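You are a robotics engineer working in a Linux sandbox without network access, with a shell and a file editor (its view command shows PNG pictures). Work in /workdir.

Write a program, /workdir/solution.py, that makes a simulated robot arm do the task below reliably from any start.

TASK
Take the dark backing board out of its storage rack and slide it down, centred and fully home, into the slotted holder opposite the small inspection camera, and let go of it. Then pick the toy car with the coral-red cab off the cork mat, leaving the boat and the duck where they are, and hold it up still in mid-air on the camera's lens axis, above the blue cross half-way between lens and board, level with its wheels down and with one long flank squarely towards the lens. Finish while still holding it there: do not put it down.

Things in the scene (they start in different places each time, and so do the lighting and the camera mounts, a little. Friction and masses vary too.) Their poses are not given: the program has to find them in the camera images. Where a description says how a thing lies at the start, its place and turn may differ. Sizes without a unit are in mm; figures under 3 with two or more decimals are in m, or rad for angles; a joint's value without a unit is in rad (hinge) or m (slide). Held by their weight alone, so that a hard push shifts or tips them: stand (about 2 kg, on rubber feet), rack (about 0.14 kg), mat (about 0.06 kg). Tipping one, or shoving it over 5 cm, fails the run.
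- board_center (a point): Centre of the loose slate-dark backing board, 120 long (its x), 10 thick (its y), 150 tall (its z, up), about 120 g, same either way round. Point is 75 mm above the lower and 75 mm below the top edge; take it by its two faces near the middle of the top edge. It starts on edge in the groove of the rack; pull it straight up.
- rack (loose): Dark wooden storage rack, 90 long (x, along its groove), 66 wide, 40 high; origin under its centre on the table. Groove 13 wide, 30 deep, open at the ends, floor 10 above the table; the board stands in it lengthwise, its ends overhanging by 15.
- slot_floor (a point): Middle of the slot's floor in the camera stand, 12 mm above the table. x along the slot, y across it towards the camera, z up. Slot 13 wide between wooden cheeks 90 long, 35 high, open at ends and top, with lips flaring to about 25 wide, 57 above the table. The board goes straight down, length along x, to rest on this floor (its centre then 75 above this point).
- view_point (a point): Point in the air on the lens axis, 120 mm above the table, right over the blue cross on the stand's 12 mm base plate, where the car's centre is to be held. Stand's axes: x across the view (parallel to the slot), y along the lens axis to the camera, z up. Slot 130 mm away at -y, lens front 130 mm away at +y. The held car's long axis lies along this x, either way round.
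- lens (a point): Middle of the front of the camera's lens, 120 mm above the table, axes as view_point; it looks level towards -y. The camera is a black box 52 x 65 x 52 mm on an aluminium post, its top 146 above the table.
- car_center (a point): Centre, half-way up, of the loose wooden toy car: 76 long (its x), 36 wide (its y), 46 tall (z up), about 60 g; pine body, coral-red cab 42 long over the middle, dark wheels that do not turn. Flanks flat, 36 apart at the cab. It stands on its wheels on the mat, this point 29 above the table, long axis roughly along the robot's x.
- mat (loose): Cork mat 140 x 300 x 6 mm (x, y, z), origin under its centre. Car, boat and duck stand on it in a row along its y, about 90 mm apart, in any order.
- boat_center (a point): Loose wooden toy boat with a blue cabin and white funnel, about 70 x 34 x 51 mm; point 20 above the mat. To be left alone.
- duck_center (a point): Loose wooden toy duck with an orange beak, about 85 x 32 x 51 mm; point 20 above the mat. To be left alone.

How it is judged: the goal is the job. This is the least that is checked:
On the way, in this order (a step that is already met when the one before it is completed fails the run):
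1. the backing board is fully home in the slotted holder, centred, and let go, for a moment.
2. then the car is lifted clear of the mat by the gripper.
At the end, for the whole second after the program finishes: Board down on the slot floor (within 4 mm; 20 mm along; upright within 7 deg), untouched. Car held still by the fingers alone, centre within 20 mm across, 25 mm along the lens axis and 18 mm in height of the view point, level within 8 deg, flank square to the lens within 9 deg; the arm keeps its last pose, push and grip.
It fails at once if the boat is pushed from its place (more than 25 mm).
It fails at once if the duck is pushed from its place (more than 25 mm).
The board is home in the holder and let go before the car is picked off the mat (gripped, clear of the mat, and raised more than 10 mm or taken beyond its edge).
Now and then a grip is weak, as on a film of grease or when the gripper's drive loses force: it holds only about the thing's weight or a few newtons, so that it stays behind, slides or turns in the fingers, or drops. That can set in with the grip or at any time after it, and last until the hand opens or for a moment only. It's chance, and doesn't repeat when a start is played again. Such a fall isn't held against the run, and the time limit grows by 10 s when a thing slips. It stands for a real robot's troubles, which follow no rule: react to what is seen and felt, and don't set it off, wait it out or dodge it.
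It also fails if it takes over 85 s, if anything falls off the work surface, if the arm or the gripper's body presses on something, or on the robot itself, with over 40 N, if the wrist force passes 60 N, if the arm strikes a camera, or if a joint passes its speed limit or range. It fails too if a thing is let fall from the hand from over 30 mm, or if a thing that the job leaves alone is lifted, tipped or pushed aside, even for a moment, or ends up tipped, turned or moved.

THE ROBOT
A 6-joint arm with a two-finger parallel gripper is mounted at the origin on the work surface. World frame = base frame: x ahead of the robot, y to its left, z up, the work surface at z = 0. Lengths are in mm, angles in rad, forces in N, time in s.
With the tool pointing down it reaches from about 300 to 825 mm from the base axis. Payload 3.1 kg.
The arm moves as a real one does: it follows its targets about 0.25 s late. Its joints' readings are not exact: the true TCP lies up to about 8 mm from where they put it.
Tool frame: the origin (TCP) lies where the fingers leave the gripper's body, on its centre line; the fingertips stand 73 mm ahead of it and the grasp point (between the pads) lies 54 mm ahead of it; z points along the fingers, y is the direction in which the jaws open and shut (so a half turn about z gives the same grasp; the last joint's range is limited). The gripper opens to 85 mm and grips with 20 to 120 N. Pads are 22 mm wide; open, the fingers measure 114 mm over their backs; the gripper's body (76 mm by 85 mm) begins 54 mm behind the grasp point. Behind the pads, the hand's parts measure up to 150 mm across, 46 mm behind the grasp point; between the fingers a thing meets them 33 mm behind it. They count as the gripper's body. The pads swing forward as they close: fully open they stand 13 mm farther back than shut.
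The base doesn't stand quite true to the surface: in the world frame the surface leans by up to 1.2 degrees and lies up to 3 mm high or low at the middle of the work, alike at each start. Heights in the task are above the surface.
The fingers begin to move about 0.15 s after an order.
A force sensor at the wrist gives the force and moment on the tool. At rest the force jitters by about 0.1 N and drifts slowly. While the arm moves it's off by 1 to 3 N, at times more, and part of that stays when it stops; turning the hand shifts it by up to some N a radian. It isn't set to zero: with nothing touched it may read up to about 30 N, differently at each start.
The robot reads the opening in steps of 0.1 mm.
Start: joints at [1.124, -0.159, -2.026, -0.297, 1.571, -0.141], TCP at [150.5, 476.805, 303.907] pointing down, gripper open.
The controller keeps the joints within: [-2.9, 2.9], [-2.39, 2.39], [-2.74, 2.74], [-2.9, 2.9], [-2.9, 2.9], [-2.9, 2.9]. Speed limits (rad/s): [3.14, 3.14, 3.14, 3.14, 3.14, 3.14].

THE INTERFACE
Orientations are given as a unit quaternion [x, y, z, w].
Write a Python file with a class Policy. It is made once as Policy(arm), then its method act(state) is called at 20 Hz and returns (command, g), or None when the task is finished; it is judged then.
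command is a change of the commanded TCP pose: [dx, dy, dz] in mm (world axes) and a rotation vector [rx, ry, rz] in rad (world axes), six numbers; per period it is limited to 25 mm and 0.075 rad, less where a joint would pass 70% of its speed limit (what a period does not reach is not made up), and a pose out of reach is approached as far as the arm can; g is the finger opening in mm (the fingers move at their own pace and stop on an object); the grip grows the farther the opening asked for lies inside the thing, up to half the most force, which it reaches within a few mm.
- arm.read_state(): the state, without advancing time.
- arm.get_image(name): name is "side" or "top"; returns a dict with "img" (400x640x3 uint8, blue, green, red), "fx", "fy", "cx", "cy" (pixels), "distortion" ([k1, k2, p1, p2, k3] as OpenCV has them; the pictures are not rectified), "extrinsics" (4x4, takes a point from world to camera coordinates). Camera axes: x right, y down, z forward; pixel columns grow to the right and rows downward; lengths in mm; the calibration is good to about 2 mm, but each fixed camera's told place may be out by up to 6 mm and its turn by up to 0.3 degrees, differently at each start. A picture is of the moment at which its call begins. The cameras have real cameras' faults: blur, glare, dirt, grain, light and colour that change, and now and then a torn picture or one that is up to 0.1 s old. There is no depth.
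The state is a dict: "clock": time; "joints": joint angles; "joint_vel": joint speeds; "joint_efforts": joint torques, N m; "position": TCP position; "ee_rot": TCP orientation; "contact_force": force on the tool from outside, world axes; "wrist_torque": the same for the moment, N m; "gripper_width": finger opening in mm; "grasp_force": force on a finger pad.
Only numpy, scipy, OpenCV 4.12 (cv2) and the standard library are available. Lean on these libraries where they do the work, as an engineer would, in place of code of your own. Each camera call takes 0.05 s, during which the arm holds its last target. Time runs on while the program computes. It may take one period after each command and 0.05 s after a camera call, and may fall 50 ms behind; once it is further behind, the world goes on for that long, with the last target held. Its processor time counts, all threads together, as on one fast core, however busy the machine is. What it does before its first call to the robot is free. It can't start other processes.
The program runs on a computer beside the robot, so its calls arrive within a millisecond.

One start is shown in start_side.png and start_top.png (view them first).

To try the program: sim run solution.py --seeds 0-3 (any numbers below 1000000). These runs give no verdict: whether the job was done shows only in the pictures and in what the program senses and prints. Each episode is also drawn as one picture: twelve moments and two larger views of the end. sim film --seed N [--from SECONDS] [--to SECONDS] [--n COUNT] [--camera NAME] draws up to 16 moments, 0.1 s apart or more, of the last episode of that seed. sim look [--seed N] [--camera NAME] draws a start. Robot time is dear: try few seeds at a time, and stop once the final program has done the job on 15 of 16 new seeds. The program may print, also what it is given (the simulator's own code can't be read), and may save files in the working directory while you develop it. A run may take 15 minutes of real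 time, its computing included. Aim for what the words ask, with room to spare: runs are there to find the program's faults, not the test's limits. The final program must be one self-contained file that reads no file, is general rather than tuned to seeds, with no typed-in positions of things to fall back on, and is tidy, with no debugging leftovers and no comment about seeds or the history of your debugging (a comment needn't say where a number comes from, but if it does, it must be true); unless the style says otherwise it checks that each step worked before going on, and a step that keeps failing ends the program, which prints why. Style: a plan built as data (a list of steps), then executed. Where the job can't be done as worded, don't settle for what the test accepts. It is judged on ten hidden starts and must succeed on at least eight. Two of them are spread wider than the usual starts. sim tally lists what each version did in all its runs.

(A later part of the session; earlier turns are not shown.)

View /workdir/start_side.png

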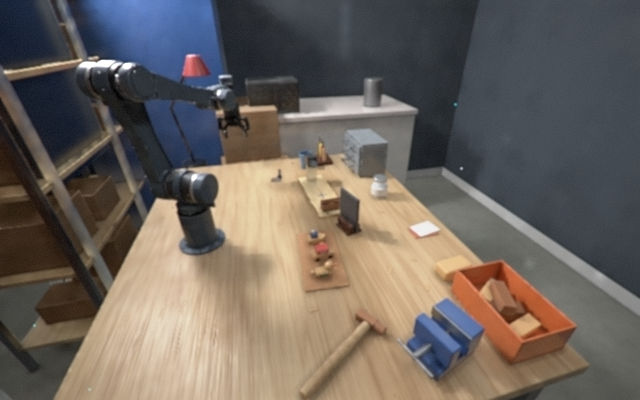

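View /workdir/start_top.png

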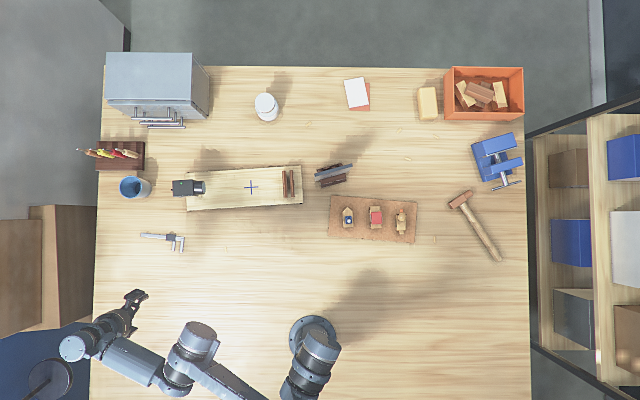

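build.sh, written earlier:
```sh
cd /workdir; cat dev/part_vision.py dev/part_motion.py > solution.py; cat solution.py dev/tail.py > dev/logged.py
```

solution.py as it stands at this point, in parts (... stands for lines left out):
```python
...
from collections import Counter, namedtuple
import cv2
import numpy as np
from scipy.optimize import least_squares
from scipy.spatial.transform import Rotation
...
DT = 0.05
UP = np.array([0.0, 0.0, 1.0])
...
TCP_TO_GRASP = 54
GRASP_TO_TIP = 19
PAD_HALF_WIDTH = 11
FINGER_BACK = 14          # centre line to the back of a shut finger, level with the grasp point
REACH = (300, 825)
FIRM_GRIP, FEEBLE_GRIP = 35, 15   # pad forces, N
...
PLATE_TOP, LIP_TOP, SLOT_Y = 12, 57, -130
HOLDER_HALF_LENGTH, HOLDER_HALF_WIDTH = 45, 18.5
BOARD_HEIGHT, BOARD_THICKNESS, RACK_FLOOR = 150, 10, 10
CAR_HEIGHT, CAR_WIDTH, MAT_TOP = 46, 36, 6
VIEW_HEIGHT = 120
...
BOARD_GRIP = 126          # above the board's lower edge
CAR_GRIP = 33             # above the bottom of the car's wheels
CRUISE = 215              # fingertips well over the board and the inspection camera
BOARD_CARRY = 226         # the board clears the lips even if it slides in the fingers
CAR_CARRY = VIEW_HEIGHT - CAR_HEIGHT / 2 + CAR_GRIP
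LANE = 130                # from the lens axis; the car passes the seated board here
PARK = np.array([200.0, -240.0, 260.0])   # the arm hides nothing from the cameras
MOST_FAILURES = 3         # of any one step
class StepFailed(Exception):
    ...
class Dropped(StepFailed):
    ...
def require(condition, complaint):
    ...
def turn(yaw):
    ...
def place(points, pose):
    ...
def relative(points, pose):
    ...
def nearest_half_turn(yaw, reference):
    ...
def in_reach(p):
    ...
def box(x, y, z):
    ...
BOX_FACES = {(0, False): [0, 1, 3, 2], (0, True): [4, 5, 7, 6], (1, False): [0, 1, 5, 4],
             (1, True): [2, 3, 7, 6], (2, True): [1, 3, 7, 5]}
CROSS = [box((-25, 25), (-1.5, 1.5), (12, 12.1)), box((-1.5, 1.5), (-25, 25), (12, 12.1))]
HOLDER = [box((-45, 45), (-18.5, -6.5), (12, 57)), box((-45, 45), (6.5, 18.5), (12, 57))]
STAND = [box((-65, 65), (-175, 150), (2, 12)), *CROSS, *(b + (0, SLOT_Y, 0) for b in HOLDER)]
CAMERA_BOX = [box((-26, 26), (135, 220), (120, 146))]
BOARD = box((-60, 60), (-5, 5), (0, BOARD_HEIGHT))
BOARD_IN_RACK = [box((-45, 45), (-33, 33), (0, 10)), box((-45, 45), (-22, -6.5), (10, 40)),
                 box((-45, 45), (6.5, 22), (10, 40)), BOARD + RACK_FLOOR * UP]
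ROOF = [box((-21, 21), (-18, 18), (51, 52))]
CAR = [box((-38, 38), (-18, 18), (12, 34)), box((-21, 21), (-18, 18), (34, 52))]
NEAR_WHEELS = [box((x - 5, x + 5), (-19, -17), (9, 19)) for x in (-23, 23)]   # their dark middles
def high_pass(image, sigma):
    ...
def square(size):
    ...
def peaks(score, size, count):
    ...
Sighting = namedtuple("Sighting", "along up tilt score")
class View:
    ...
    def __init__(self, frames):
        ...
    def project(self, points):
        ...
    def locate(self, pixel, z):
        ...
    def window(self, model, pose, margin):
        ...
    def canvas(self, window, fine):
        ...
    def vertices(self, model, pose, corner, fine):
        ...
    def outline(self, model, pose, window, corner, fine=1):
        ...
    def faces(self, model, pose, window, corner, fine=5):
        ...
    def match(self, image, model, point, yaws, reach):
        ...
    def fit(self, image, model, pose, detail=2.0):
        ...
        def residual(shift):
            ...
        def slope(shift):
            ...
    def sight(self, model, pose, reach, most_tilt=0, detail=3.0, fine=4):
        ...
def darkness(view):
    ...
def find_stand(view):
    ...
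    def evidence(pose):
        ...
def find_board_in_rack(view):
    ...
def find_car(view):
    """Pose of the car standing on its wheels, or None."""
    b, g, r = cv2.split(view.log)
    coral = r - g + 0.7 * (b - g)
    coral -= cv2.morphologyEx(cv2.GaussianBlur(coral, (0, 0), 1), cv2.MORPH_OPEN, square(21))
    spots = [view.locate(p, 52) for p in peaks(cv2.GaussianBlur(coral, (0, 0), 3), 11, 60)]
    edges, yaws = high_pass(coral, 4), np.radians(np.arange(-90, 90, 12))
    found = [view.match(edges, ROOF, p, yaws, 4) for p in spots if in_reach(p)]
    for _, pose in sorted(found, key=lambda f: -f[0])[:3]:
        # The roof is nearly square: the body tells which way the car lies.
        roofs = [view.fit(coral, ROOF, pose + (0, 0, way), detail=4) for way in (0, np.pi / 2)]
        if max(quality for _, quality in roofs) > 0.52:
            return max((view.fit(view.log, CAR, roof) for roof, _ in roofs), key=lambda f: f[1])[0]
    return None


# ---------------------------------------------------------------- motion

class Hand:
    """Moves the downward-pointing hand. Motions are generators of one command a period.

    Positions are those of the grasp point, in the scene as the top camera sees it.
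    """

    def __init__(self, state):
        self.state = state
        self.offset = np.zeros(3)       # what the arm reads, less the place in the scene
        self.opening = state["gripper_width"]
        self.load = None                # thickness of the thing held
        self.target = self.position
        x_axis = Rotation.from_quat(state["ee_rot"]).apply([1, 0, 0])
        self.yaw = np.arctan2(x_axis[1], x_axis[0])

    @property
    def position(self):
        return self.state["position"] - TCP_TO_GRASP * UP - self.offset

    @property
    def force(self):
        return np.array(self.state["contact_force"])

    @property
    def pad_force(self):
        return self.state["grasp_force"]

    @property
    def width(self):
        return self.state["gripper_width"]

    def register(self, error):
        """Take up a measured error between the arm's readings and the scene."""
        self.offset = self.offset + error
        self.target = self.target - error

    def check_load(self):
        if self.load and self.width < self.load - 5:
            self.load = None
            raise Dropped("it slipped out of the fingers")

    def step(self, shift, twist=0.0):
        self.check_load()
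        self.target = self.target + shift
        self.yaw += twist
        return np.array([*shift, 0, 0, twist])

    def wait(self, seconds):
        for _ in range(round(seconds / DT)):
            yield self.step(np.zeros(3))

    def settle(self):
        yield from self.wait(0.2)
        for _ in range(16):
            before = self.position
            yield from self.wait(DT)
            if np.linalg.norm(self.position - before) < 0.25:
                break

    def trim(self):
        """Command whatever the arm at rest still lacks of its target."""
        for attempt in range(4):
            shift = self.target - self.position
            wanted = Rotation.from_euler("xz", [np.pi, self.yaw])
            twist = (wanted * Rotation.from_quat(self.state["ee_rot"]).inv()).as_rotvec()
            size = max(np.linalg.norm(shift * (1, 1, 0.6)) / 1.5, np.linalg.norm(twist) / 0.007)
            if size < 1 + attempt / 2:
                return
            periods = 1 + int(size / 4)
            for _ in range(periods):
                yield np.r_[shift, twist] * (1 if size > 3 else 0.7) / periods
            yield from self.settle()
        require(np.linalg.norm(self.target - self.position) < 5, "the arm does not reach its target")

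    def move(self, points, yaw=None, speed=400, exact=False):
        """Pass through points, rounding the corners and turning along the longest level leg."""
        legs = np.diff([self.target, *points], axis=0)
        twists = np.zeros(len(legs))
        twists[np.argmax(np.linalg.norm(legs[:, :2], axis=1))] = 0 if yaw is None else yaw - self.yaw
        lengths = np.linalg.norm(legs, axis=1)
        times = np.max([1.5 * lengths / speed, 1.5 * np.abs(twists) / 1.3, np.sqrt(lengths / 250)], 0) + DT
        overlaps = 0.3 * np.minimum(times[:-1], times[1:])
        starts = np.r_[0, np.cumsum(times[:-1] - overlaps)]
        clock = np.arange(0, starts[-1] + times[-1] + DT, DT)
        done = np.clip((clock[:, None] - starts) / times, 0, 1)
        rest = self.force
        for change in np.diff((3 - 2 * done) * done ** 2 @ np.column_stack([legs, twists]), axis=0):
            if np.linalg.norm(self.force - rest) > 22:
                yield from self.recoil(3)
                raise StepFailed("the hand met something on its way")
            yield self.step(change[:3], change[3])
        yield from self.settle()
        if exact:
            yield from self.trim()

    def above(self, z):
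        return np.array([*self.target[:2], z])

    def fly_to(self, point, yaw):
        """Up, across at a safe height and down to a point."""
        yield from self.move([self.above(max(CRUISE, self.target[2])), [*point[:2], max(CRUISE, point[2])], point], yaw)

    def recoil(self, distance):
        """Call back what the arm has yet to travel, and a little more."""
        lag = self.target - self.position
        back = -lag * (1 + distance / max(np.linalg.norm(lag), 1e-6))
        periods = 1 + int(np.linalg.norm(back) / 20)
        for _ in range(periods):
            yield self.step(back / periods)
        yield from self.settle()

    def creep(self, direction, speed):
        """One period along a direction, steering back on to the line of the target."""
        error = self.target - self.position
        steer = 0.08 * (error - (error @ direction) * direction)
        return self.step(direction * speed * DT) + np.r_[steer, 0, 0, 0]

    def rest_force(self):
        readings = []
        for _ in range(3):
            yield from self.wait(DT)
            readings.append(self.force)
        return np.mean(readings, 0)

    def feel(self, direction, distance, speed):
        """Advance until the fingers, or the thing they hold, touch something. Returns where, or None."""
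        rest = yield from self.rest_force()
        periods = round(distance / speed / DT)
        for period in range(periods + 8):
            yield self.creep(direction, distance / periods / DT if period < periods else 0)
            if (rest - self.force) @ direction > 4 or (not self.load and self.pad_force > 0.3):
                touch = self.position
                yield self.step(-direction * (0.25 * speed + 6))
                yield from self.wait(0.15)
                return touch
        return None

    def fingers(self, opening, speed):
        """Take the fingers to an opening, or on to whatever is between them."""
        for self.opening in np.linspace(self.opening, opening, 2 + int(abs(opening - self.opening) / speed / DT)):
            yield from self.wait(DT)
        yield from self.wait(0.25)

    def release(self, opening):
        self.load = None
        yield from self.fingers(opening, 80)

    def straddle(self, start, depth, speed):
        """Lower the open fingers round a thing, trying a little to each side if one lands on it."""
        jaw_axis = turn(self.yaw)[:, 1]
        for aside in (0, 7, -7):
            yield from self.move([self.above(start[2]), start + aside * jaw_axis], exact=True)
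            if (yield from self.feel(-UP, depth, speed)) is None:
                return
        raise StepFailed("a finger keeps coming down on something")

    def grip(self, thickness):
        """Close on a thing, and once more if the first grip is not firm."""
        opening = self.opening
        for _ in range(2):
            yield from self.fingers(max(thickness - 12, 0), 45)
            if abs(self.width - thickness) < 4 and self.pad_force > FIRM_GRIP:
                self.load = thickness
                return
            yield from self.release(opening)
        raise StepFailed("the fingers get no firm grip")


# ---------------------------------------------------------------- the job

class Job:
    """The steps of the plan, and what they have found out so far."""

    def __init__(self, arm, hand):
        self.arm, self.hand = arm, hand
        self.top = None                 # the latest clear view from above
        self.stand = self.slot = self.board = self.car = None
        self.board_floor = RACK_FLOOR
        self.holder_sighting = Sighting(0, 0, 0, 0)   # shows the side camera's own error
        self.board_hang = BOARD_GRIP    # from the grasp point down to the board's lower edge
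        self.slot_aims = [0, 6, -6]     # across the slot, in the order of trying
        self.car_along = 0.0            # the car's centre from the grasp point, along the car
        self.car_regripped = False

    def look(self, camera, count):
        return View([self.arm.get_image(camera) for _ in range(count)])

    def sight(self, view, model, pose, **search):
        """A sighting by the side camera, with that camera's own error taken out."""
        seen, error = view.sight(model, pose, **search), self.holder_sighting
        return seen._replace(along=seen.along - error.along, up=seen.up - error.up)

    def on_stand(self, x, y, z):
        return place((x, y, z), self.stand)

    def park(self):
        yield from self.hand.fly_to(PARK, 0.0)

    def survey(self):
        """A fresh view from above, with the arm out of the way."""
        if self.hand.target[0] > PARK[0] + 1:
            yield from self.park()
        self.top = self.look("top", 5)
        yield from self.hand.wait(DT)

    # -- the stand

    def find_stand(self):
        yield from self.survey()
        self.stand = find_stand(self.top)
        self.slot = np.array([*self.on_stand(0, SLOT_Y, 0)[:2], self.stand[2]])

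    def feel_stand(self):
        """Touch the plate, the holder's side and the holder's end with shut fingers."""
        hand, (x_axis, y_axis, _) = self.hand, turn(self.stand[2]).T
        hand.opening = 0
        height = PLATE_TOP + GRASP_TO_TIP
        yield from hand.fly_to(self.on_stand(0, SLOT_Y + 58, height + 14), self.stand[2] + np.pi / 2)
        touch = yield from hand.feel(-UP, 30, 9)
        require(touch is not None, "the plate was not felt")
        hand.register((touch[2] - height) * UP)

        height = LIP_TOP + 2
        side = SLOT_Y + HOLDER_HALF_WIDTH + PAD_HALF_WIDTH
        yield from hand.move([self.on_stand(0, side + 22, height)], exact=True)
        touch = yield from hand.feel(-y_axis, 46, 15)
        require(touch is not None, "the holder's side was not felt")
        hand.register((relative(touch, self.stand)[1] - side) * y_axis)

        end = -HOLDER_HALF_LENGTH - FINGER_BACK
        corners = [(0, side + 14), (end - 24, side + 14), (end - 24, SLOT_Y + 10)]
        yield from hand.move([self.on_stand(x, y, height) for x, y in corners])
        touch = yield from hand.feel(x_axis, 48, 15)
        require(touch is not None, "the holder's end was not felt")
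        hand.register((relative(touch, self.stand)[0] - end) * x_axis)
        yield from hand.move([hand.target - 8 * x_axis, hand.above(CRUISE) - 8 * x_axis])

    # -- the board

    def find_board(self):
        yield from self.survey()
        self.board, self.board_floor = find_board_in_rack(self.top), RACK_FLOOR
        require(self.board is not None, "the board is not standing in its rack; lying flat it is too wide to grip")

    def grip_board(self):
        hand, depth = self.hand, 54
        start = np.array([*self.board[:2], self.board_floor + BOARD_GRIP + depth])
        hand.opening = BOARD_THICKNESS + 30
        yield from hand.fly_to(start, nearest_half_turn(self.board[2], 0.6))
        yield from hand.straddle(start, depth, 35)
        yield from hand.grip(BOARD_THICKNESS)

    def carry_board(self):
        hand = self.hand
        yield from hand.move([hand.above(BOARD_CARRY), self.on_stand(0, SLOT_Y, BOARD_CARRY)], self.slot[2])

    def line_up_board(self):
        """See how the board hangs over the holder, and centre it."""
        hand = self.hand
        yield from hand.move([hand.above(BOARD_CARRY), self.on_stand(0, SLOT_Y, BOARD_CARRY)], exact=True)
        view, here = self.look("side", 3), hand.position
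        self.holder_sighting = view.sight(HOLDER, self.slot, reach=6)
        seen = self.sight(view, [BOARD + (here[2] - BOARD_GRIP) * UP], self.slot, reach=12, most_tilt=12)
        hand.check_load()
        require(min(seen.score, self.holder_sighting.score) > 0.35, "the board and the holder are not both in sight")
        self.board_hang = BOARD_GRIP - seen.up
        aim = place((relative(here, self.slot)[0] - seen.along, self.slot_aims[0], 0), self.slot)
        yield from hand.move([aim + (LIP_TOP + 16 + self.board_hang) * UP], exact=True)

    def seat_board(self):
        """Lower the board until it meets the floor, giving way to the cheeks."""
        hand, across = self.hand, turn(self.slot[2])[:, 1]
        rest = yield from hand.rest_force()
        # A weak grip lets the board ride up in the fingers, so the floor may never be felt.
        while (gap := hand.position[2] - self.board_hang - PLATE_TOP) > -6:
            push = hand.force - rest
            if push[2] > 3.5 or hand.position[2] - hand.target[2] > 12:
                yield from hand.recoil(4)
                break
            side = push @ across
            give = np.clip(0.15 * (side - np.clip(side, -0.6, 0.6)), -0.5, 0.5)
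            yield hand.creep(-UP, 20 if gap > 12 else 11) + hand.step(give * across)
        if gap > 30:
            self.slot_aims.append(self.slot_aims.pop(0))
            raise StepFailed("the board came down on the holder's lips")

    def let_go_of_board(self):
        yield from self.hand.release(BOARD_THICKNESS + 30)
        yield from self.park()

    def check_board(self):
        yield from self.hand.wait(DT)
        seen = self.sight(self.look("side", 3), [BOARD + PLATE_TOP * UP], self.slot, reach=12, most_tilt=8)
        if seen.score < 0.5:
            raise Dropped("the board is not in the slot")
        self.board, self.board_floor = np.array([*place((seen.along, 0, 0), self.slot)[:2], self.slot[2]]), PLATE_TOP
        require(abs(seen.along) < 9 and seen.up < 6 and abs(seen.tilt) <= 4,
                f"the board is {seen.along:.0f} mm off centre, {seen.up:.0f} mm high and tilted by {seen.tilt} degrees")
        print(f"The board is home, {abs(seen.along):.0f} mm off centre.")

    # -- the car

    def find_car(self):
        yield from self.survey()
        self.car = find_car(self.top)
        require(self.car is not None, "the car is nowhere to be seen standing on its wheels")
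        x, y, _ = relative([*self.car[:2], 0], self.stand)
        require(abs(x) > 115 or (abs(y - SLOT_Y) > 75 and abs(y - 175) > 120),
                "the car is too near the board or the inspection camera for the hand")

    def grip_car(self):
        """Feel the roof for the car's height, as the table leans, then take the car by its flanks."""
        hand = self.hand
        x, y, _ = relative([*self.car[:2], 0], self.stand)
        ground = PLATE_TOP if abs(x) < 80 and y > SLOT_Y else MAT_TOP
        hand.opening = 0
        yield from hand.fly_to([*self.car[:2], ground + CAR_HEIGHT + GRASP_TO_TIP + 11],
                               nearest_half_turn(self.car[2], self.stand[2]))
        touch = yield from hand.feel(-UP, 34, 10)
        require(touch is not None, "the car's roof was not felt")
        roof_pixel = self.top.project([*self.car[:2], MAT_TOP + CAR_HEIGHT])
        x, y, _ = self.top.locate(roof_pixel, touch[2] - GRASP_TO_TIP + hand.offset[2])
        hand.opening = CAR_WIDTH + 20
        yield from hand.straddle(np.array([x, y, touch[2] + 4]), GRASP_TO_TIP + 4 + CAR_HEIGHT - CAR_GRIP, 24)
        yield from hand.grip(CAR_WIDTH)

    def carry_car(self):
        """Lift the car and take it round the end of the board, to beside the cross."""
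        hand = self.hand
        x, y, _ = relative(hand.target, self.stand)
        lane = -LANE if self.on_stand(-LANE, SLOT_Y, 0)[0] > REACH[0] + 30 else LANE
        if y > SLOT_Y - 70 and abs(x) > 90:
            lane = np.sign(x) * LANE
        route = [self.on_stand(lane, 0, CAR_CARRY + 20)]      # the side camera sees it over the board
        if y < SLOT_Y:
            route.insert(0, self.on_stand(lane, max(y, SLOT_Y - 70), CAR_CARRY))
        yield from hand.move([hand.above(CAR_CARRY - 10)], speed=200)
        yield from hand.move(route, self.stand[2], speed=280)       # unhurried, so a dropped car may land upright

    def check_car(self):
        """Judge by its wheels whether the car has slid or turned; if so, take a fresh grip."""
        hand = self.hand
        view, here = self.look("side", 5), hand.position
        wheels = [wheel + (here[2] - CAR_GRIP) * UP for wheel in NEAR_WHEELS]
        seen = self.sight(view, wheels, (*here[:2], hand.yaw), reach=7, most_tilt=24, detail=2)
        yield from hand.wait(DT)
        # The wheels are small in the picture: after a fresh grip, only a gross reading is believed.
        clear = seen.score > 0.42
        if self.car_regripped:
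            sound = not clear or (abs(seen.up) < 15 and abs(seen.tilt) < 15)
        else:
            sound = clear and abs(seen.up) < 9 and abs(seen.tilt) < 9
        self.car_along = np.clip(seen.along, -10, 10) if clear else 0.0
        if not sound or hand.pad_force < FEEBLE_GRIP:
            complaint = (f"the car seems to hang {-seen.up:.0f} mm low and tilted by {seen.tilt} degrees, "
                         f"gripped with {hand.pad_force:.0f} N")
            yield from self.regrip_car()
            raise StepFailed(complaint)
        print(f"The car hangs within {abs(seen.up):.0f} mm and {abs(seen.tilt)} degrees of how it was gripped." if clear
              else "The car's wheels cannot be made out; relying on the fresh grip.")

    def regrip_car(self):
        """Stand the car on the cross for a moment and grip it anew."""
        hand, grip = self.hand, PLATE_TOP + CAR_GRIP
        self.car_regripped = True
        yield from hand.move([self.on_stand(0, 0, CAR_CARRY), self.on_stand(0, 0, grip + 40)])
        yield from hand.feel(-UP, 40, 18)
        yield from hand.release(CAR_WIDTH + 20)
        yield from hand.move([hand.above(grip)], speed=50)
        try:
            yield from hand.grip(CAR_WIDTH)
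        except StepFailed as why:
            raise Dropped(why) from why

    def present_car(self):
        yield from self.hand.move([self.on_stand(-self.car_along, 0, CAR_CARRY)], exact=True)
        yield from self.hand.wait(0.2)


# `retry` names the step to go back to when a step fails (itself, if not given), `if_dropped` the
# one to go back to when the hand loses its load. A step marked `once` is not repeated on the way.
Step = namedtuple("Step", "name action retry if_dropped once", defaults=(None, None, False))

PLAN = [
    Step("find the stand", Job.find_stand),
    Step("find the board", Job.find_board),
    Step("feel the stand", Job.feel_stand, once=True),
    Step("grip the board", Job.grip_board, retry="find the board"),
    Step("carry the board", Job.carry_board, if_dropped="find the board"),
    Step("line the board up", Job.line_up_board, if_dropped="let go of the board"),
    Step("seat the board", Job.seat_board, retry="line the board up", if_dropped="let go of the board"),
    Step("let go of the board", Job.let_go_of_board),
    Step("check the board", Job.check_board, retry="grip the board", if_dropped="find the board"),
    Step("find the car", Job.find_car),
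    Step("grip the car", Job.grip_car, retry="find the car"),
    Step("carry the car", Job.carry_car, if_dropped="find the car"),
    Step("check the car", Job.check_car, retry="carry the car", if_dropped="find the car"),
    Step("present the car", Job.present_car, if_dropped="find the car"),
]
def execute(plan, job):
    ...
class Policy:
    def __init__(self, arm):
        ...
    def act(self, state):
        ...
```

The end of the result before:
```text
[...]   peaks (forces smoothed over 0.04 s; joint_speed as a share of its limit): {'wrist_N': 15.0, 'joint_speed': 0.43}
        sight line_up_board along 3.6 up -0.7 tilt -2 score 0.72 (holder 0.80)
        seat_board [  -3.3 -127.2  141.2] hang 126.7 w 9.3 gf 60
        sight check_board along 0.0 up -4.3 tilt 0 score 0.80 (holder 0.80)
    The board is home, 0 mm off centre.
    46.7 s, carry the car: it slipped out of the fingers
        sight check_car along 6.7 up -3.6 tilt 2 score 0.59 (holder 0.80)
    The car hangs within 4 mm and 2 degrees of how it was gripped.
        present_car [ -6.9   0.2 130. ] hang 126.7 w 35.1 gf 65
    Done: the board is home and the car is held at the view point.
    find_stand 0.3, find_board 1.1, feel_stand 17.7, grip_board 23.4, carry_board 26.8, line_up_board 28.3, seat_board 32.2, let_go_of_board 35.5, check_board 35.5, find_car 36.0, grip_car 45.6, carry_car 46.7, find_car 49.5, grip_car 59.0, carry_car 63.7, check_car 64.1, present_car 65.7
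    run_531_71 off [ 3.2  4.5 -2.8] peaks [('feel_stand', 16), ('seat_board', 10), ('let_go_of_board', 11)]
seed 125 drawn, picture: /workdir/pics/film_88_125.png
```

```bash
cd /workdir/dev; cat > t12.py <<'E'
import sys,pickle,glob;sys.path.insert(0,'/workdir')
from solution import *
def cab_height(view, grasp, yaw):
    b, g, r = cv2.split(view.log)
    coral = cv2.GaussianBlur(r - g + 0.7 * (b - g), (0, 0), 0.8)
    xs, zs = np.meshgrid(np.arange(-36, 37, 2.0), np.arange(-30, 41, 2.0))
    pixels = view.project(place(np.stack([xs, 0 * xs, zs + grasp[2]], -1), (*grasp[:2], yaw)))
    patch = cv2.remap(coral, pixels.astype(np.float32), None, cv2.INTER_LINEAR)
    patch -= np.median(patch)
    weight = np.maximum(patch - patch.max() / 2, 0)
    return np.average(zs, weights=weight), patch.max()
for n in sorted(glob.glob('old/*.pk')):
    L=pickle.load(open(n,'rb'));P={(p['tag'],p['camera']):p for p in L['pics']}
    if ('carry_car','side') not in P: continue
    S=L['stand'];slot=np.r_[place((0,-130,0),S)[:2],S[2]];h=View(P['carry_board','side']['frames']).sight(HOLDER,slot,6)
    r=[cab_height(View(P[t,'side']['frames']),P[t,'side']['pos']+place((h.along,0,h.up),(0,0,S[2])),S[2]) for t in('carry_car','present_car')]
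    print(n,np.round(r,2).tolist(),round(r[1][0]-r[0][0],1))
for n in sorted(glob.glob('run*.pk')):
    L=pickle.load(open(n,'rb'));S=L['stand'];slot=np.r_[place((0,-130,0),S)[:2],S[2]]
    q=[p for p in L['pics'] if p['tag']=='line_up_board']
    if not q: continue
    h=View(q[-1]['frames']).sight(HOLDER,slot,6)
    print(n,[np.round(cab_height(View(p['frames']),p['pos']+place((h.along,0,h.up),(0,0,S[2])),S[2]),2).tolist() for p in L['pics'] if p['tag']=='check_car'])
E
python3 t12.py
```

```text
old/run_441_262.pk [[7.14, 0.16], [4.96, 0.11]] -2.2
old/run_486_156.pk [[11.39, 0.6], [6.19, 0.41]] -5.2
old/run_498_232.pk [[9.68, 0.3], [15.74, 0.34]] 6.1
old/run_505_262.pk [[7.03, 0.27], [6.99, 0.21]] -0.0
old/run_547_233.pk [[9.76, 0.17], [13.13, 0.23]] 3.4
old/run_555_179.pk [[8.91, 0.45], [3.03, 0.33]] -5.9
old/run_565_107.pk [[8.24, 0.24], [6.66, 0.19]] -1.6
old/run_587_197.pk [[15.3, 0.16], [16.25, 0.22]] 0.9
run_418_268.pk [[11.85, 0.2], [12.88, 0.22]]
run_421_116.pk [[-3.43, 0.35], [11.65, 0.4]]
run_427_59.pk [[18.54, 0.31]]
run_457_199.pk [[1.85, 0.27]]
run_461_105.pk [[11.61, 0.26]]
run_470_97.pk [[6.46, 0.32]]
run_498_232.pk [[12.37, 0.02]]
run_503_147.pk [[18.35, 0.39]]
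run_519_256.pk [[8.46, 0.12]]
run_520_74.pk [[-1.03, 0.24]]
run_531_71.pk [[6.44, 0.16]]
run_565_107.pk [[16.48, 0.29]]
```

```bash
cd /workdir/dev; python3 - <<'E'
s=open('part_motion.py').read()
s=s.replace('''        yield from self.hand.move([self.on_stand(-self.car_along, 0, CAR_CARRY)], exact=True)
        yield from self.hand.wait(0.2)
''','''        hand = self.hand
        yield from hand.move([self.on_stand(-self.car_along, 0, CAR_CARRY)], exact=True)
        yield from hand.wait(0.2)
        if hand.pad_force < FEEBLE_GRIP:
            yield from self.regrip_car()
            raise StepFailed("the grip on the car went slack")
''')
s=s.replace('Step("present the car", Job.present_car, if_dropped','Step("present the car", Job.present_car, retry="carry the car", if_dropped')
open('part_motion.py','w').write(s)
E
sh build.sh; mk(){ (cat logged.py; echo "FAULTS=$2"; cat inject.py) > inj_$1.py; }
sed -i 's/^    key = .*//' inject.py
cat >> inject.py <<'E'
_lu = Job.sight
def sight(self, view, model, pose, **k):
    r = _lu(self, view, model, pose, **k)
    if OFF and LOG['tag'] == 'line_up_board': r = r._replace(along=r.along + OFF.pop())
    return r
Job.sight = sight
E
mk a "[];OFF=[15]"; mk b "[('present_car',0.85,.4,50)];OFF=[]"
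cd ..; for x in a:103 b:116; do sim run dev/inj_${x%:*}.py --seeds ${x#*:}-${x#*:} | grep -v "printed\|^1 run"; done; cat solution.py; awk 'length>120' solution.py
```

```text
seed 103: ran (68.43 s, 2.73 s of it while the program computed)
  peaks (forces smoothed over 0.04 s; joint_speed as a share of its limit): {'wrist_N': 12.59, 'joint_speed': 0.52}
        sight line_up_board along 6.4 up -0.7 tilt 0 score 0.74 (holder 0.74)
        seat_board [ -20.7 -130.4  142.1] hang 126.7 w 9.3 gf 60
        sight check_board along -14.8 up -3.1 tilt -2 score 0.78 (holder 0.74)
    34.4 s, check the board: the board is -15 mm off centre, -3 mm high and tilted by -2 degrees
        sight line_up_board along -0.6 up 3.1 tilt 0 score 0.75 (holder 0.75)
        seat_board [   1.3 -130.6  138. ] hang 122.9 w 9.3 gf 60
        sight check_board along 0.1 up -2.8 tilt 0 score 0.80 (holder 0.75)
    The board is home, 0 mm off centre.
        sight check_car along 5.5 up -0.3 tilt 0 score 0.54 (holder 0.75)
    The car hangs within 0 mm and 0 degrees of how it was gripped.
        present_car [ -5.4   0.5 130.9] hang 122.9 w 35.2 gf 60
    Done: the board is home and the car is held at the view point.
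    find_stand 0.3, find_board 1.4, feel_stand 17.0, grip_board 23.1, carry_board 25.4, line_up_board 26.9, seat_board 30.7, let_go_of_board 34.3, check_board 34.4, grip_board 41.0, carry_board 42.3, line_up_board 43.8, seat_board 47.6, let_go_of_board 51.4, check_board 51.4, find_car 52.0, grip_car 61.3, carry_car 65.2, check_car 65.6, present_car 67.1
    run_471_293 off [-4.1 -7.7  0.6] peaks [('feel_stand', 13), ('carry_board', 11), ('seat_board', 11), ('let_go_of_board', 13), ('seat_board', 10), ('let_go_of_board', 13), ('carry_car', 6)]
seed 103 drawn, picture: /workdir/pics/film_89_103.png
seed 116: ran (57.16 s, 4.06 s of it while the program computed)
  peaks (forces smoothed over 0.04 s; joint_speed as a share of its limit): {'wrist_N': 13.85, 'joint_speed': 0.48}
        sight line_up_board along 1.8 up -0.5 tilt -2 score 0.64 (holder 0.74)
        seat_board [  -1.3 -128.7  141.6] hang 126.5 w 9.3 gf 60
        sight check_board along 1.1 up -2.3 tilt 0 score 0.78 (holder 0.74)
    The board is home, 1 mm off centre.
        sight check_car along 2.3 up 2.5 tilt 0 score 0.53 (holder 0.74)
    The car hangs within 3 mm and 0 degrees of how it was gripped.
        present_car [ -2.4   0.4 129.9] hang 126.5 w 29.3 gf 0
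    50.8 s, present the car: it slipped out of the fingers
    54.0 s, find the car: the car is nowhere to be seen standing on its wheels
    54.8 s, find the car: the car is nowhere to be seen standing on its wheels
    55.5 s, find the car: the car is nowhere to be seen standing on its wheels
    Stopping: 'find the car' failed 3 times.
    find_stand 0.3, find_board 1.1, feel_stand 17.7, grip_board 23.7, carry_board 26.0, line_up_board 27.4, seat_board 31.2, let_go_of_board 34.8, check_board 34.9, find_car 35.4, grip_car 44.9, carry_car 48.9, check_car 49.2, present_car 50.8, find_car 54.0, find_car 54.8, find_car 55.5
    run_533_135 off [ 2.1  0.7 -1.6] peaks [('feel_stand', 15), ('seat_board', 9), ('let_go_of_board', 11)]
seed 116 drawn, picture: /workdir/pics/film_90_116.png
"""Seat the backing board in the camera stand, then hold the toy car up to the lens.

Things are found by fitting box models to the top camera's pictures. The offset between
that camera and the arm is measured by touching the heavy stand. The side camera checks
how the board and the car hang in the fingers, and that the board is home. The job is the
list PLAN near the end of the file.

Lengths are in mm. A pose is (x, y, yaw); z is height above the table.
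"""
from collections import Counter, namedtuple

import cv2
import numpy as np
from scipy.optimize import least_squares
from scipy.spatial.transform import Rotation

cv2.setNumThreads(1)

DT = 0.05
UP = np.array([0.0, 0.0, 1.0])

# Hand
TCP_TO_GRASP = 54
GRASP_TO_TIP = 19
PAD_HALF_WIDTH = 11
FINGER_BACK = 14          # centre line to the back of a shut finger, level with the grasp point
REACH = (300, 825)
FIRM_GRIP, FEEBLE_GRIP = 35, 15   # pad forces, N

# Things
PLATE_TOP, LIP_TOP, SLOT_Y = 12, 57, -130
HOLDER_HALF_LENGTH, HOLDER_HALF_WIDTH = 45, 18.5
BOARD_HEIGHT, BOARD_THICKNESS, RACK_FLOOR = 150, 10, 10
CAR_HEIGHT, CAR_WIDTH, MAT_TOP = 46, 36, 6
VIEW_HEIGHT = 120

# Places of the grasp point
BOARD_GRIP = 126          # above the board's lower edge
CAR_GRIP = 33             # above the bottom of the car's wheels
CRUISE = 215              # fingertips well over the board and the inspection camera
BOARD_CARRY = 226         # the board clears the lips even if it slides in the fingers
CAR_CARRY = VIEW_HEIGHT - CAR_HEIGHT / 2 + CAR_GRIP
LANE = 130                # from the lens axis; the car passes the seated board here
PARK = np.array([200.0, -240.0, 260.0])   # the arm hides nothing from the cameras

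MOST_FAILURES = 3         # of any one step


class StepFailed(Exception):
    """A step's check did not pass."""


class Dropped(StepFailed):
    """The thing in the hand is no longer there."""


def require(condition, complaint):
    if not condition:
        raise StepFailed(complaint)


# ---------------------------------------------------------------- geometry

def turn(yaw):
    c, s = np.cos(yaw), np.sin(yaw)
    return np.array([[c, -s, 0], [s, c, 0], [0, 0, 1]])


def place(points, pose):
    """From a thing's own axes to the scene's."""
    return np.asarray(points, float) @ turn(pose[2]).T + [pose[0], pose[1], 0]


def relative(points, pose):
    """From the scene's axes to a thing's own."""
    return (np.asarray(points, float) - [pose[0], pose[1], 0]) @ turn(pose[2])


def nearest_half_turn(yaw, reference):
    return reference + (yaw - reference + np.pi / 2) % np.pi - np.pi / 2


def in_reach(p):
    return p[0] > 150 and REACH[0] - 20 < np.hypot(p[0], p[1]) < REACH[1]


def box(x, y, z):
    return np.array([(a, b, c) for a in x for b in y for c in z], float)


# (axis, is the upper side) -> corners of that face of a box
BOX_FACES = {(0, False): [0, 1, 3, 2], (0, True): [4, 5, 7, 6], (1, False): [0, 1, 5, 4],
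             (1, True): [2, 3, 7, 6], (2, True): [1, 3, 7, 5]}

CROSS = [box((-25, 25), (-1.5, 1.5), (12, 12.1)), box((-1.5, 1.5), (-25, 25), (12, 12.1))]
HOLDER = [box((-45, 45), (-18.5, -6.5), (12, 57)), box((-45, 45), (6.5, 18.5), (12, 57))]
STAND = [box((-65, 65), (-175, 150), (2, 12)), *CROSS, *(b + (0, SLOT_Y, 0) for b in HOLDER)]
CAMERA_BOX = [box((-26, 26), (135, 220), (120, 146))]
BOARD = box((-60, 60), (-5, 5), (0, BOARD_HEIGHT))
BOARD_IN_RACK = [box((-45, 45), (-33, 33), (0, 10)), box((-45, 45), (-22, -6.5), (10, 40)),
                 box((-45, 45), (6.5, 22), (10, 40)), BOARD + RACK_FLOOR * UP]
ROOF = [box((-21, 21), (-18, 18), (51, 52))]
CAR = [box((-38, 38), (-18, 18), (12, 34)), box((-21, 21), (-18, 18), (34, 52))]
NEAR_WHEELS = [box((x - 5, x + 5), (-19, -17), (9, 19)) for x in (-23, 23)]   # their dark middles


# ---------------------------------------------------------------- vision

def high_pass(image, sigma):
    return image - cv2.GaussianBlur(image, (0, 0), sigma)


def square(size):
    return np.ones((size, size), np.uint8)


def peaks(score, size, count):
    """Pixels (u, v) of the strongest local maxima."""
    found = np.argwhere((score == cv2.dilate(score, square(size))) & (score > 0))
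    return found[np.argsort(-score[tuple(found.T)])[:count], ::-1]


Sighting = namedtuple("Sighting", "along up tilt score")


class View:
    """The median of a few pictures from one camera, with the camera's model."""

    def __init__(self, frames):
        first = frames[0]
        self.log = np.log(np.median([f["img"] for f in frames], 0).astype(np.float32) + 10)
        self.K = np.array([[first["fx"], 0, first["cx"]], [0, first["fy"], first["cy"]], [0, 0, 1]])
        self.distortion = np.asarray(first["distortion"], float)
        extrinsics = np.asarray(first["extrinsics"], float)
        self.R, self.t = extrinsics[:3, :3], extrinsics[:3, 3]
        self.eye = -self.R.T @ self.t

    def project(self, points):
        points = np.asarray(points, float)
        pixels, _ = cv2.projectPoints(points.reshape(-1, 3), self.R, self.t, self.K, self.distortion)
        return pixels.reshape(*points.shape[:-1], 2)

    def locate(self, pixel, z):
        """The point at height z that a pixel shows."""
        ray = self.R.T @ [*cv2.undistortPoints(np.array([[pixel]], float), self.K, self.distortion).ravel(), 1]
        return self.eye + ray * (z - self.eye[2]) / ray[2]

    def window(self, model, pose, margin):
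        """The picture's rows and columns round a model, and their top left pixel."""
        pixels = self.project(place(np.vstack(model), pose))
        lo = np.maximum(np.floor(pixels.min(0)) - margin, 0).astype(int)
        hi = np.minimum(np.ceil(pixels.max(0)) + margin + 1, self.log.shape[1::-1]).astype(int)
        return np.s_[lo[1]:hi[1], lo[0]:hi[0]], lo

    def canvas(self, window, fine):
        return np.zeros(np.multiply(self.log[window].shape[:2], fine), np.uint8)

    def vertices(self, model, pose, corner, fine):
        """Box corners on a canvas with `fine` points to a pixel, in sixteenths for OpenCV's drawing."""
        pixels = self.project(place(model, pose)) - corner
        return np.rint(((pixels + 0.5) * fine - 0.5) * 16).astype(np.int32)

    def outline(self, model, pose, window, corner, fine=1):
        shape = self.canvas(window, fine)
        for vertices in self.vertices(model, pose, corner, fine):
            cv2.fillConvexPoly(shape, cv2.convexHull(vertices), 1, shift=4)
        return shape

    def faces(self, model, pose, window, corner, fine=5):
        """For each visible face of a model, the share of each pixel that it covers."""
        eye = relative(self.eye, pose)
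        labels = self.canvas(window, fine)
        far_to_near = sorted(model, key=lambda part: (part[0, 2], -abs(part[:, 1].mean() - eye[1])))
        count = 0
        for part, vertices in zip(far_to_near, self.vertices(far_to_near, pose, corner, fine)):
            for (axis, upper), corners in BOX_FACES.items():
                if (eye[axis] > part[corners[0], axis]) == upper:
                    count += 1
                    cv2.fillConvexPoly(labels, vertices[corners], count, shift=4)
        size = self.log[window].shape[1::-1]
        covers = (cv2.resize(cv2.compare(labels, k + 1, cv2.CMP_EQ), size, interpolation=cv2.INTER_AREA)
                  for k in range(count))
        return [cv2.GaussianBlur(cover / np.float32(255), (3, 3), 0.45) for cover in covers]

    def match(self, image, model, point, yaws, reach):
        """Best match of a model's outline within some pixels of a point: (score, pose)."""
        z = np.vstack(model)[:, 2].mean()
        best_score, best_pose = -1, None
        for yaw in yaws:
            pose = (point[0], point[1], yaw)
            window, corner = self.window(model, pose, 4)
            wide, wide_corner = self.window(model, pose, 4 + reach)
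            shape = high_pass(self.outline(model, pose, window, corner).astype(np.float32), 4)
            _, score, _, at = cv2.minMaxLoc(cv2.matchTemplate(image[wide], shape, cv2.TM_CCOEFF_NORMED))
            if score > best_score:
                pixel = self.project([point[0], point[1], z]) + at + wide_corner - corner
                best_score, best_pose = score, np.array([*self.locate(pixel, z)[:2], yaw])
        return best_score, best_pose

    def fit(self, image, model, pose, detail=2.0):
        """Refine a pose by drawing the model, each face in whatever colour suits the picture.

        Only fine detail is compared, so shadows and glare count for little.
        Returns the pose and the share of that detail which the model explains.
        """
        window, corner = self.window(model, pose, 6)
        near = cv2.dilate(self.outline(model, pose, window, corner), square(7)) > 0
        seen = high_pass(image[window], detail)[near].reshape(near.sum(), -1).astype(float)
        scale = np.array([1, 1, 1 / np.abs(np.vstack(model)[:, :2]).max()])

        def residual(shift):
            faces = self.faces(model, pose + shift * scale, window, corner)
            drawn = np.array([high_pass(face, detail)[near] for face in faces], float)
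            colours = np.linalg.solve(drawn @ drawn.T + 1e-3 * np.eye(len(drawn)), drawn @ seen)
            return (seen - drawn.T @ colours).ravel()

        def slope(shift):
            return np.array([residual(shift + e) - residual(shift - e) for e in 0.7 * np.eye(3)]).T / 1.4

        best = least_squares(residual, np.zeros(3), slope, x_scale=3.0, max_nfev=10, ftol=2e-3)
        return pose + best.x * scale, 1 - 2 * best.cost / (seen ** 2).sum()

    def sight(self, model, pose, reach, most_tilt=0, detail=3.0, fine=4):
        """Find a dark thing that may have shifted and tilted in the upright plane along its x axis.

        The search covers `reach` pixels and `most_tilt` degrees each way.
        """
        centre = np.vstack(model).mean(0)
        tilts = range(-most_tilt, most_tilt + 1, 2)
        tilted = [(model - centre) @ Rotation.from_euler("y", t, degrees=True).as_matrix().T + centre for t in tilts]
        window, corner = self.window(np.vstack(tilted), pose, 3)
        wide, wide_corner = self.window(np.vstack(tilted), pose, 3 + reach)
        dark = high_pass(-np.exp(self.log.mean(2)), detail)[wide]
        dark = cv2.resize(dark, None, fx=fine, fy=fine, interpolation=cv2.INTER_CUBIC)
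        found = []
        for tilt, shape in zip(tilts, tilted):
            shape = self.outline(shape, pose, window, corner, fine).astype(np.float32)
            shape = high_pass(cv2.GaussianBlur(shape, (0, 0), 0.4 * detail * fine), detail * fine)
            _, score, _, at = cv2.minMaxLoc(cv2.matchTemplate(dark, shape, cv2.TM_CCOEFF_NORMED))
            found.append((score, tilt, at))
        score, tilt, at = max(found)
        origin, along, up = self.project(place(centre + [(0, 0, 0), (1, 0, 0), UP], pose))
        pixels = np.divide(at, fine) + wide_corner - corner
        return Sighting(*np.linalg.solve(np.column_stack([along - origin, up - origin]), pixels), tilt, score)


def darkness(view):
    """How much darker each pixel is than the wood around it."""
    red = view.log[..., 2]
    return cv2.morphologyEx(cv2.GaussianBlur(red, (0, 0), 1), cv2.MORPH_CLOSE, square(45)) - red


def find_stand(view):
    """Pose of the stand, with its origin on the blue cross."""
    b, g, r = cv2.split(view.log)
    blue = cv2.morphologyEx(b - r - 0.5 * g, cv2.MORPH_TOPHAT, square(5))
    _, cross = view.match(blue, CROSS, (np.mean(REACH), 0), np.radians(np.arange(-45, 45, 6)), 170)
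    cross, quality = view.fit(blue, CROSS, cross)
    require(quality > 0.55 and in_reach(cross), "no blue cross in sight")

    dark = darkness(view)

    def evidence(pose):
        """The holder lies one way from the cross and the black camera the other."""
        shades = []
        for model in (STAND[-2:], CAMERA_BOX):
            window, corner = view.window(model, pose, 0)
            shades.append(dark[window][view.outline(model, pose, window, corner) > 0].mean())
< truncated lines 303-469 >
...= self.position
                yield self.step(-direction * (0.25 * speed + 6))
                yield from self.wait(0.15)
                return touch
        return None

    def fingers(self, opening, speed):
        """Take the fingers to an opening, or on to whatever is between them."""
        for self.opening in np.linspace(self.opening, opening, 2 + int(abs(opening - self.opening) / speed / DT)):
            yield from self.wait(DT)
        yield from self.wait(0.25)

    def release(self, opening):
        self.load = None
        yield from self.fingers(opening, 80)

    def straddle(self, start, depth, speed):
        """Lower the open fingers round a thing, trying a little to each side if one lands on it."""
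        jaw_axis = turn(self.yaw)[:, 1]
        for aside in (0, 7, -7):
            yield from self.move([self.above(start[2]), start + aside * jaw_axis], exact=True)
            if (yield from self.feel(-UP, depth, speed)) is None:
                return
        raise StepFailed("a finger keeps coming down on something")

    def grip(self, thickness):
        """Close on a thing, and once more if the first grip is not firm."""
        opening = self.opening
        for _ in range(2):
            yield from self.fingers(max(thickness - 12, 0), 45)
            if abs(self.width - thickness) < 4 and self.pad_force > FIRM_GRIP:
                self.load = thickness
                return
            yield from self.release(opening)
        raise StepFailed("the fingers get no firm grip")


# ---------------------------------------------------------------- the job

class Job:
    """The steps of the plan, and what they have found out so far."""

    def __init__(self, arm, hand):
        self.arm, self.hand = arm, hand
        self.top = None                 # the latest clear view from above
        self.stand = self.slot = self.board = self.car = None
        self.board_floor = RACK_FLOOR
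        self.holder_sighting = Sighting(0, 0, 0, 0)   # shows the side camera's own error
        self.board_hang = BOARD_GRIP    # from the grasp point down to the board's lower edge
        self.slot_aims = [0, 6, -6]     # across the slot, in the order of trying
        self.car_along = 0.0            # the car's centre from the grasp point, along the car
        self.car_regripped = False

    def look(self, camera, count):
        return View([self.arm.get_image(camera) for _ in range(count)])

    def sight(self, view, model, pose, **search):
        """A sighting by the side camera, with that camera's own error taken out."""
        seen, error = view.sight(model, pose, **search), self.holder_sighting
        return seen._replace(along=seen.along - error.along, up=seen.up - error.up)

    def on_stand(self, x, y, z):
        return place((x, y, z), self.stand)

    def park(self):
        yield from self.hand.fly_to(PARK, 0.0)

    def survey(self):
        """A fresh view from above, with the arm out of the way."""
        if self.hand.target[0] > PARK[0] + 1:
            yield from self.park()
        self.top = self.look("top", 5)
        yield from self.hand.wait(DT)

    # -- the stand

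    def find_stand(self):
        yield from self.survey()
        self.stand = find_stand(self.top)
        self.slot = np.array([*self.on_stand(0, SLOT_Y, 0)[:2], self.stand[2]])

    def feel_stand(self):
        """Touch the plate, the holder's side and the holder's end with shut fingers."""
        hand, (x_axis, y_axis, _) = self.hand, turn(self.stand[2]).T
        hand.opening = 0
        height = PLATE_TOP + GRASP_TO_TIP
        yield from hand.fly_to(self.on_stand(0, SLOT_Y + 58, height + 14), self.stand[2] + np.pi / 2)
        touch = yield from hand.feel(-UP, 30, 9)
        require(touch is not None, "the plate was not felt")
        hand.register((touch[2] - height) * UP)

        height = LIP_TOP + 2
        side = SLOT_Y + HOLDER_HALF_WIDTH + PAD_HALF_WIDTH
        yield from hand.move([self.on_stand(0, side + 22, height)], exact=True)
        touch = yield from hand.feel(-y_axis, 46, 15)
        require(touch is not None, "the holder's side was not felt")
        hand.register((relative(touch, self.stand)[1] - side) * y_axis)

        end = -HOLDER_HALF_LENGTH - FINGER_BACK
        corners = [(0, side + 14), (end - 24, side + 14), (end - 24, SLOT_Y + 10)]
        yield from hand.move([self.on_stand(x, y, height) for x, y in corners])
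        touch = yield from hand.feel(x_axis, 48, 15)
        require(touch is not None, "the holder's end was not felt")
        hand.register((relative(touch, self.stand)[0] - end) * x_axis)
        yield from hand.move([hand.target - 8 * x_axis, hand.above(CRUISE) - 8 * x_axis])

    # -- the board

    def find_board(self):
        yield from self.survey()
        self.board, self.board_floor = find_board_in_rack(self.top), RACK_FLOOR
        require(self.board is not None, "the board is not standing in its rack; lying flat it is too wide to grip")

    def grip_board(self):
        hand, depth = self.hand, 54
        start = np.array([*self.board[:2], self.board_floor + BOARD_GRIP + depth])
        hand.opening = BOARD_THICKNESS + 30
        yield from hand.fly_to(start, nearest_half_turn(self.board[2], 0.6))
        yield from hand.straddle(start, depth, 35)
        yield from hand.grip(BOARD_THICKNESS)

    def carry_board(self):
        hand = self.hand
        yield from hand.move([hand.above(BOARD_CARRY), self.on_stand(0, SLOT_Y, BOARD_CARRY)], self.slot[2])

    def line_up_board(self):
        """See how the board hangs over the holder, and centre it."""
        hand = self.hand
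        yield from hand.move([hand.above(BOARD_CARRY), self.on_stand(0, SLOT_Y, BOARD_CARRY)], exact=True)
        view, here = self.look("side", 3), hand.position
        self.holder_sighting = view.sight(HOLDER, self.slot, reach=6)
        seen = self.sight(view, [BOARD + (here[2] - BOARD_GRIP) * UP], self.slot, reach=12, most_tilt=12)
        hand.check_load()
        require(min(seen.score, self.holder_sighting.score) > 0.35, "the board and the holder are not both in sight")
        self.board_hang = BOARD_GRIP - seen.up
        aim = place((relative(here, self.slot)[0] - seen.along, self.slot_aims[0], 0), self.slot)
        yield from hand.move([aim + (LIP_TOP + 16 + self.board_hang) * UP], exact=True)

    def seat_board(self):
        """Lower the board until it meets the floor, giving way to the cheeks."""
        hand, across = self.hand, turn(self.slot[2])[:, 1]
        rest = yield from hand.rest_force()
        # A weak grip lets the board ride up in the fingers, so the floor may never be felt.
        while (gap := hand.position[2] - self.board_hang - PLATE_TOP) > -6:
            push = hand.force - rest
            if push[2] > 3.5 or hand.position[2] - hand.target[2] > 12:
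                yield from hand.recoil(4)
                break
            side = push @ across
            give = np.clip(0.15 * (side - np.clip(side, -0.6, 0.6)), -0.5, 0.5)
            yield hand.creep(-UP, 20 if gap > 12 else 11) + hand.step(give * across)
        if gap > 30:
            self.slot_aims.append(self.slot_aims.pop(0))
            raise StepFailed("the board came down on the holder's lips")

    def let_go_of_board(self):
        yield from self.hand.release(BOARD_THICKNESS + 30)
        yield from self.park()

    def check_board(self):
        yield from self.hand.wait(DT)
        seen = self.sight(self.look("side", 3), [BOARD + PLATE_TOP * UP], self.slot, reach=12, most_tilt=8)
        if seen.score < 0.5:
            raise Dropped("the board is not in the slot")
        self.board, self.board_floor = np.array([*place((seen.along, 0, 0), self.slot)[:2], self.slot[2]]), PLATE_TOP
        require(abs(seen.along) < 9 and seen.up < 6 and abs(seen.tilt) <= 4,
                f"the board is {seen.along:.0f} mm off centre, {seen.up:.0f} mm high and tilted by {seen.tilt} degrees")
        print(f"The board is home, {abs(seen.along):.0f} mm off centre.")

    # -- the car

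    def find_car(self):
        yield from self.survey()
        self.car = find_car(self.top)
        require(self.car is not None, "the car is nowhere to be seen standing on its wheels")
        x, y, _ = relative([*self.car[:2], 0], self.stand)
        require(abs(x) > 115 or (abs(y - SLOT_Y) > 75 and abs(y - 175) > 120),
                "the car is too near the board or the inspection camera for the hand")

    def grip_car(self):
        """Feel the roof for the car's height, as the table leans, then take the car by its flanks."""
        hand = self.hand
        x, y, _ = relative([*self.car[:2], 0], self.stand)
        ground = PLATE_TOP if abs(x) < 80 and y > SLOT_Y else MAT_TOP
        hand.opening = 0
        yield from hand.fly_to([*self.car[:2], ground + CAR_HEIGHT + GRASP_TO_TIP + 11],
                               nearest_half_turn(self.car[2], self.stand[2]))
        touch = yield from hand.feel(-UP, 34, 10)
        require(touch is not None, "the car's roof was not felt")
        roof_pixel = self.top.project([*self.car[:2], MAT_TOP + CAR_HEIGHT])
        x, y, _ = self.top.locate(roof_pixel, touch[2] - GRASP_TO_TIP + hand.offset[2])
        hand.opening = CAR_WIDTH + 20
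        yield from hand.straddle(np.array([x, y, touch[2] + 4]), GRASP_TO_TIP + 4 + CAR_HEIGHT - CAR_GRIP, 24)
        yield from hand.grip(CAR_WIDTH)

    def carry_car(self):
        """Lift the car and take it round the end of the board, to beside the cross."""
        hand = self.hand
        x, y, _ = relative(hand.target, self.stand)
        lane = -LANE if self.on_stand(-LANE, SLOT_Y, 0)[0] > REACH[0] + 30 else LANE
        if y > SLOT_Y - 70 and abs(x) > 90:
            lane = np.sign(x) * LANE
        route = [self.on_stand(lane, 0, CAR_CARRY + 20)]      # the side camera sees it over the board
        if y < SLOT_Y:
            route.insert(0, self.on_stand(lane, max(y, SLOT_Y - 70), CAR_CARRY))
        yield from hand.move([hand.above(CAR_CARRY - 10)], speed=200)
        yield from hand.move(route, self.stand[2], speed=280)       # unhurried, so a dropped car may land upright

    def check_car(self):
        """Judge by its wheels whether the car has slid or turned; if so, take a fresh grip."""
        hand = self.hand
        view, here = self.look("side", 5), hand.position
        wheels = [wheel + (here[2] - CAR_GRIP) * UP for wheel in NEAR_WHEELS]
        seen = self.sight(view, wheels, (*here[:2], hand.yaw), reach=7, most_tilt=24, detail=2)
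        yield from hand.wait(DT)
        # The wheels are small in the picture: after a fresh grip, only a gross reading is believed.
        clear = seen.score > 0.42
        if self.car_regripped:
            sound = not clear or (abs(seen.up) < 15 and abs(seen.tilt) < 15)
        else:
            sound = clear and abs(seen.up) < 9 and abs(seen.tilt) < 9
        self.car_along = np.clip(seen.along, -10, 10) if clear else 0.0
        if not sound or hand.pad_force < FEEBLE_GRIP:
            complaint = (f"the car seems to hang {-seen.up:.0f} mm low and tilted by {seen.tilt} degrees, "
                         f"gripped with {hand.pad_force:.0f} N")
            yield from self.regrip_car()
            raise StepFailed(complaint)
        print(f"The car hangs within {abs(seen.up):.0f} mm and {abs(seen.tilt)} degrees of how it was gripped." if clear
              else "The car's wheels cannot be made out; relying on the fresh grip.")

    def regrip_car(self):
        """Stand the car on the cross for a moment and grip it anew."""
        hand, grip = self.hand, PLATE_TOP + CAR_GRIP
        self.car_regripped = True
        yield from hand.move([self.on_stand(0, 0, CAR_CARRY), self.on_stand(0, 0, grip + 40)])
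        yield from hand.feel(-UP, 40, 18)
        yield from hand.release(CAR_WIDTH + 20)
        yield from hand.move([hand.above(grip)], speed=50)
        try:
            yield from hand.grip(CAR_WIDTH)
        except StepFailed as why:
            raise Dropped(why) from why

    def present_car(self):
        hand = self.hand
        yield from hand.move([self.on_stand(-self.car_along, 0, CAR_CARRY)], exact=True)
        yield from hand.wait(0.2)
        if hand.pad_force < FEEBLE_GRIP:
            yield from self.regrip_car()
            raise StepFailed("the grip on the car went slack")


# `retry` names the step to go back to when a step fails (itself, if not given), `if_dropped` the
# one to go back to when the hand loses its load. A step marked `once` is not repeated on the way.
Step = namedtuple("Step", "name action retry if_dropped once", defaults=(None, None, False))

PLAN = [
    Step("find the stand", Job.find_stand),
    Step("find the board", Job.find_board),
    Step("feel the stand", Job.feel_stand, once=True),
    Step("grip the board", Job.grip_board, retry="find the board"),
    Step("carry the board", Job.carry_board, if_dropped="find the board"),
    Step("line the board up", Job.line_up_board, if_dropped="let go of the board"),
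    Step("seat the board", Job.seat_board, retry="line the board up", if_dropped="let go of the board"),
    Step("let go of the board", Job.let_go_of_board),
    Step("check the board", Job.check_board, retry="grip the board", if_dropped="find the board"),
    Step("find the car", Job.find_car),
    Step("grip the car", Job.grip_car, retry="find the car"),
    Step("carry the car", Job.carry_car, if_dropped="find the car"),
    Step("check the car", Job.check_car, retry="carry the car", if_dropped="find the car"),
    Step("present the car", Job.present_car, retry="carry the car", if_dropped="find the car"),
]


def execute(plan, job):
    """Run the steps in order, going back when one fails and stopping when one keeps failing."""
    names = [step.name for step in plan]
    failures, done, index = Counter(), set(), 0
    while index < len(plan):
        step = plan[index]
        try:
            if not (step.once and step.name in done):
                yield from step.action(job)
            done.add(step.name)
            index += 1
        except StepFailed as why:
            print(f"{job.hand.state['clock']:.1f} s, {step.name}: {why}")
            failures[step.name] += 1
            if failures[step.name] >= MOST_FAILURES:
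                print(f"Stopping: '{step.name}' failed {MOST_FAILURES} times.")
                return
            index = names.index((step.if_dropped if isinstance(why, Dropped) else step.retry) or step.name)
    print("Done: the board is home and the car is held at the view point.")


class Policy:
    def __init__(self, arm):
        self.hand = Hand(arm.read_state())
        self.job = Job(arm, self.hand)
        self.commands = execute(PLAN, self.job)

    def act(self, state):
        self.hand.state = state
        command = next(self.commands, None)
        return None if command is None else (command, self.hand.opening)
```

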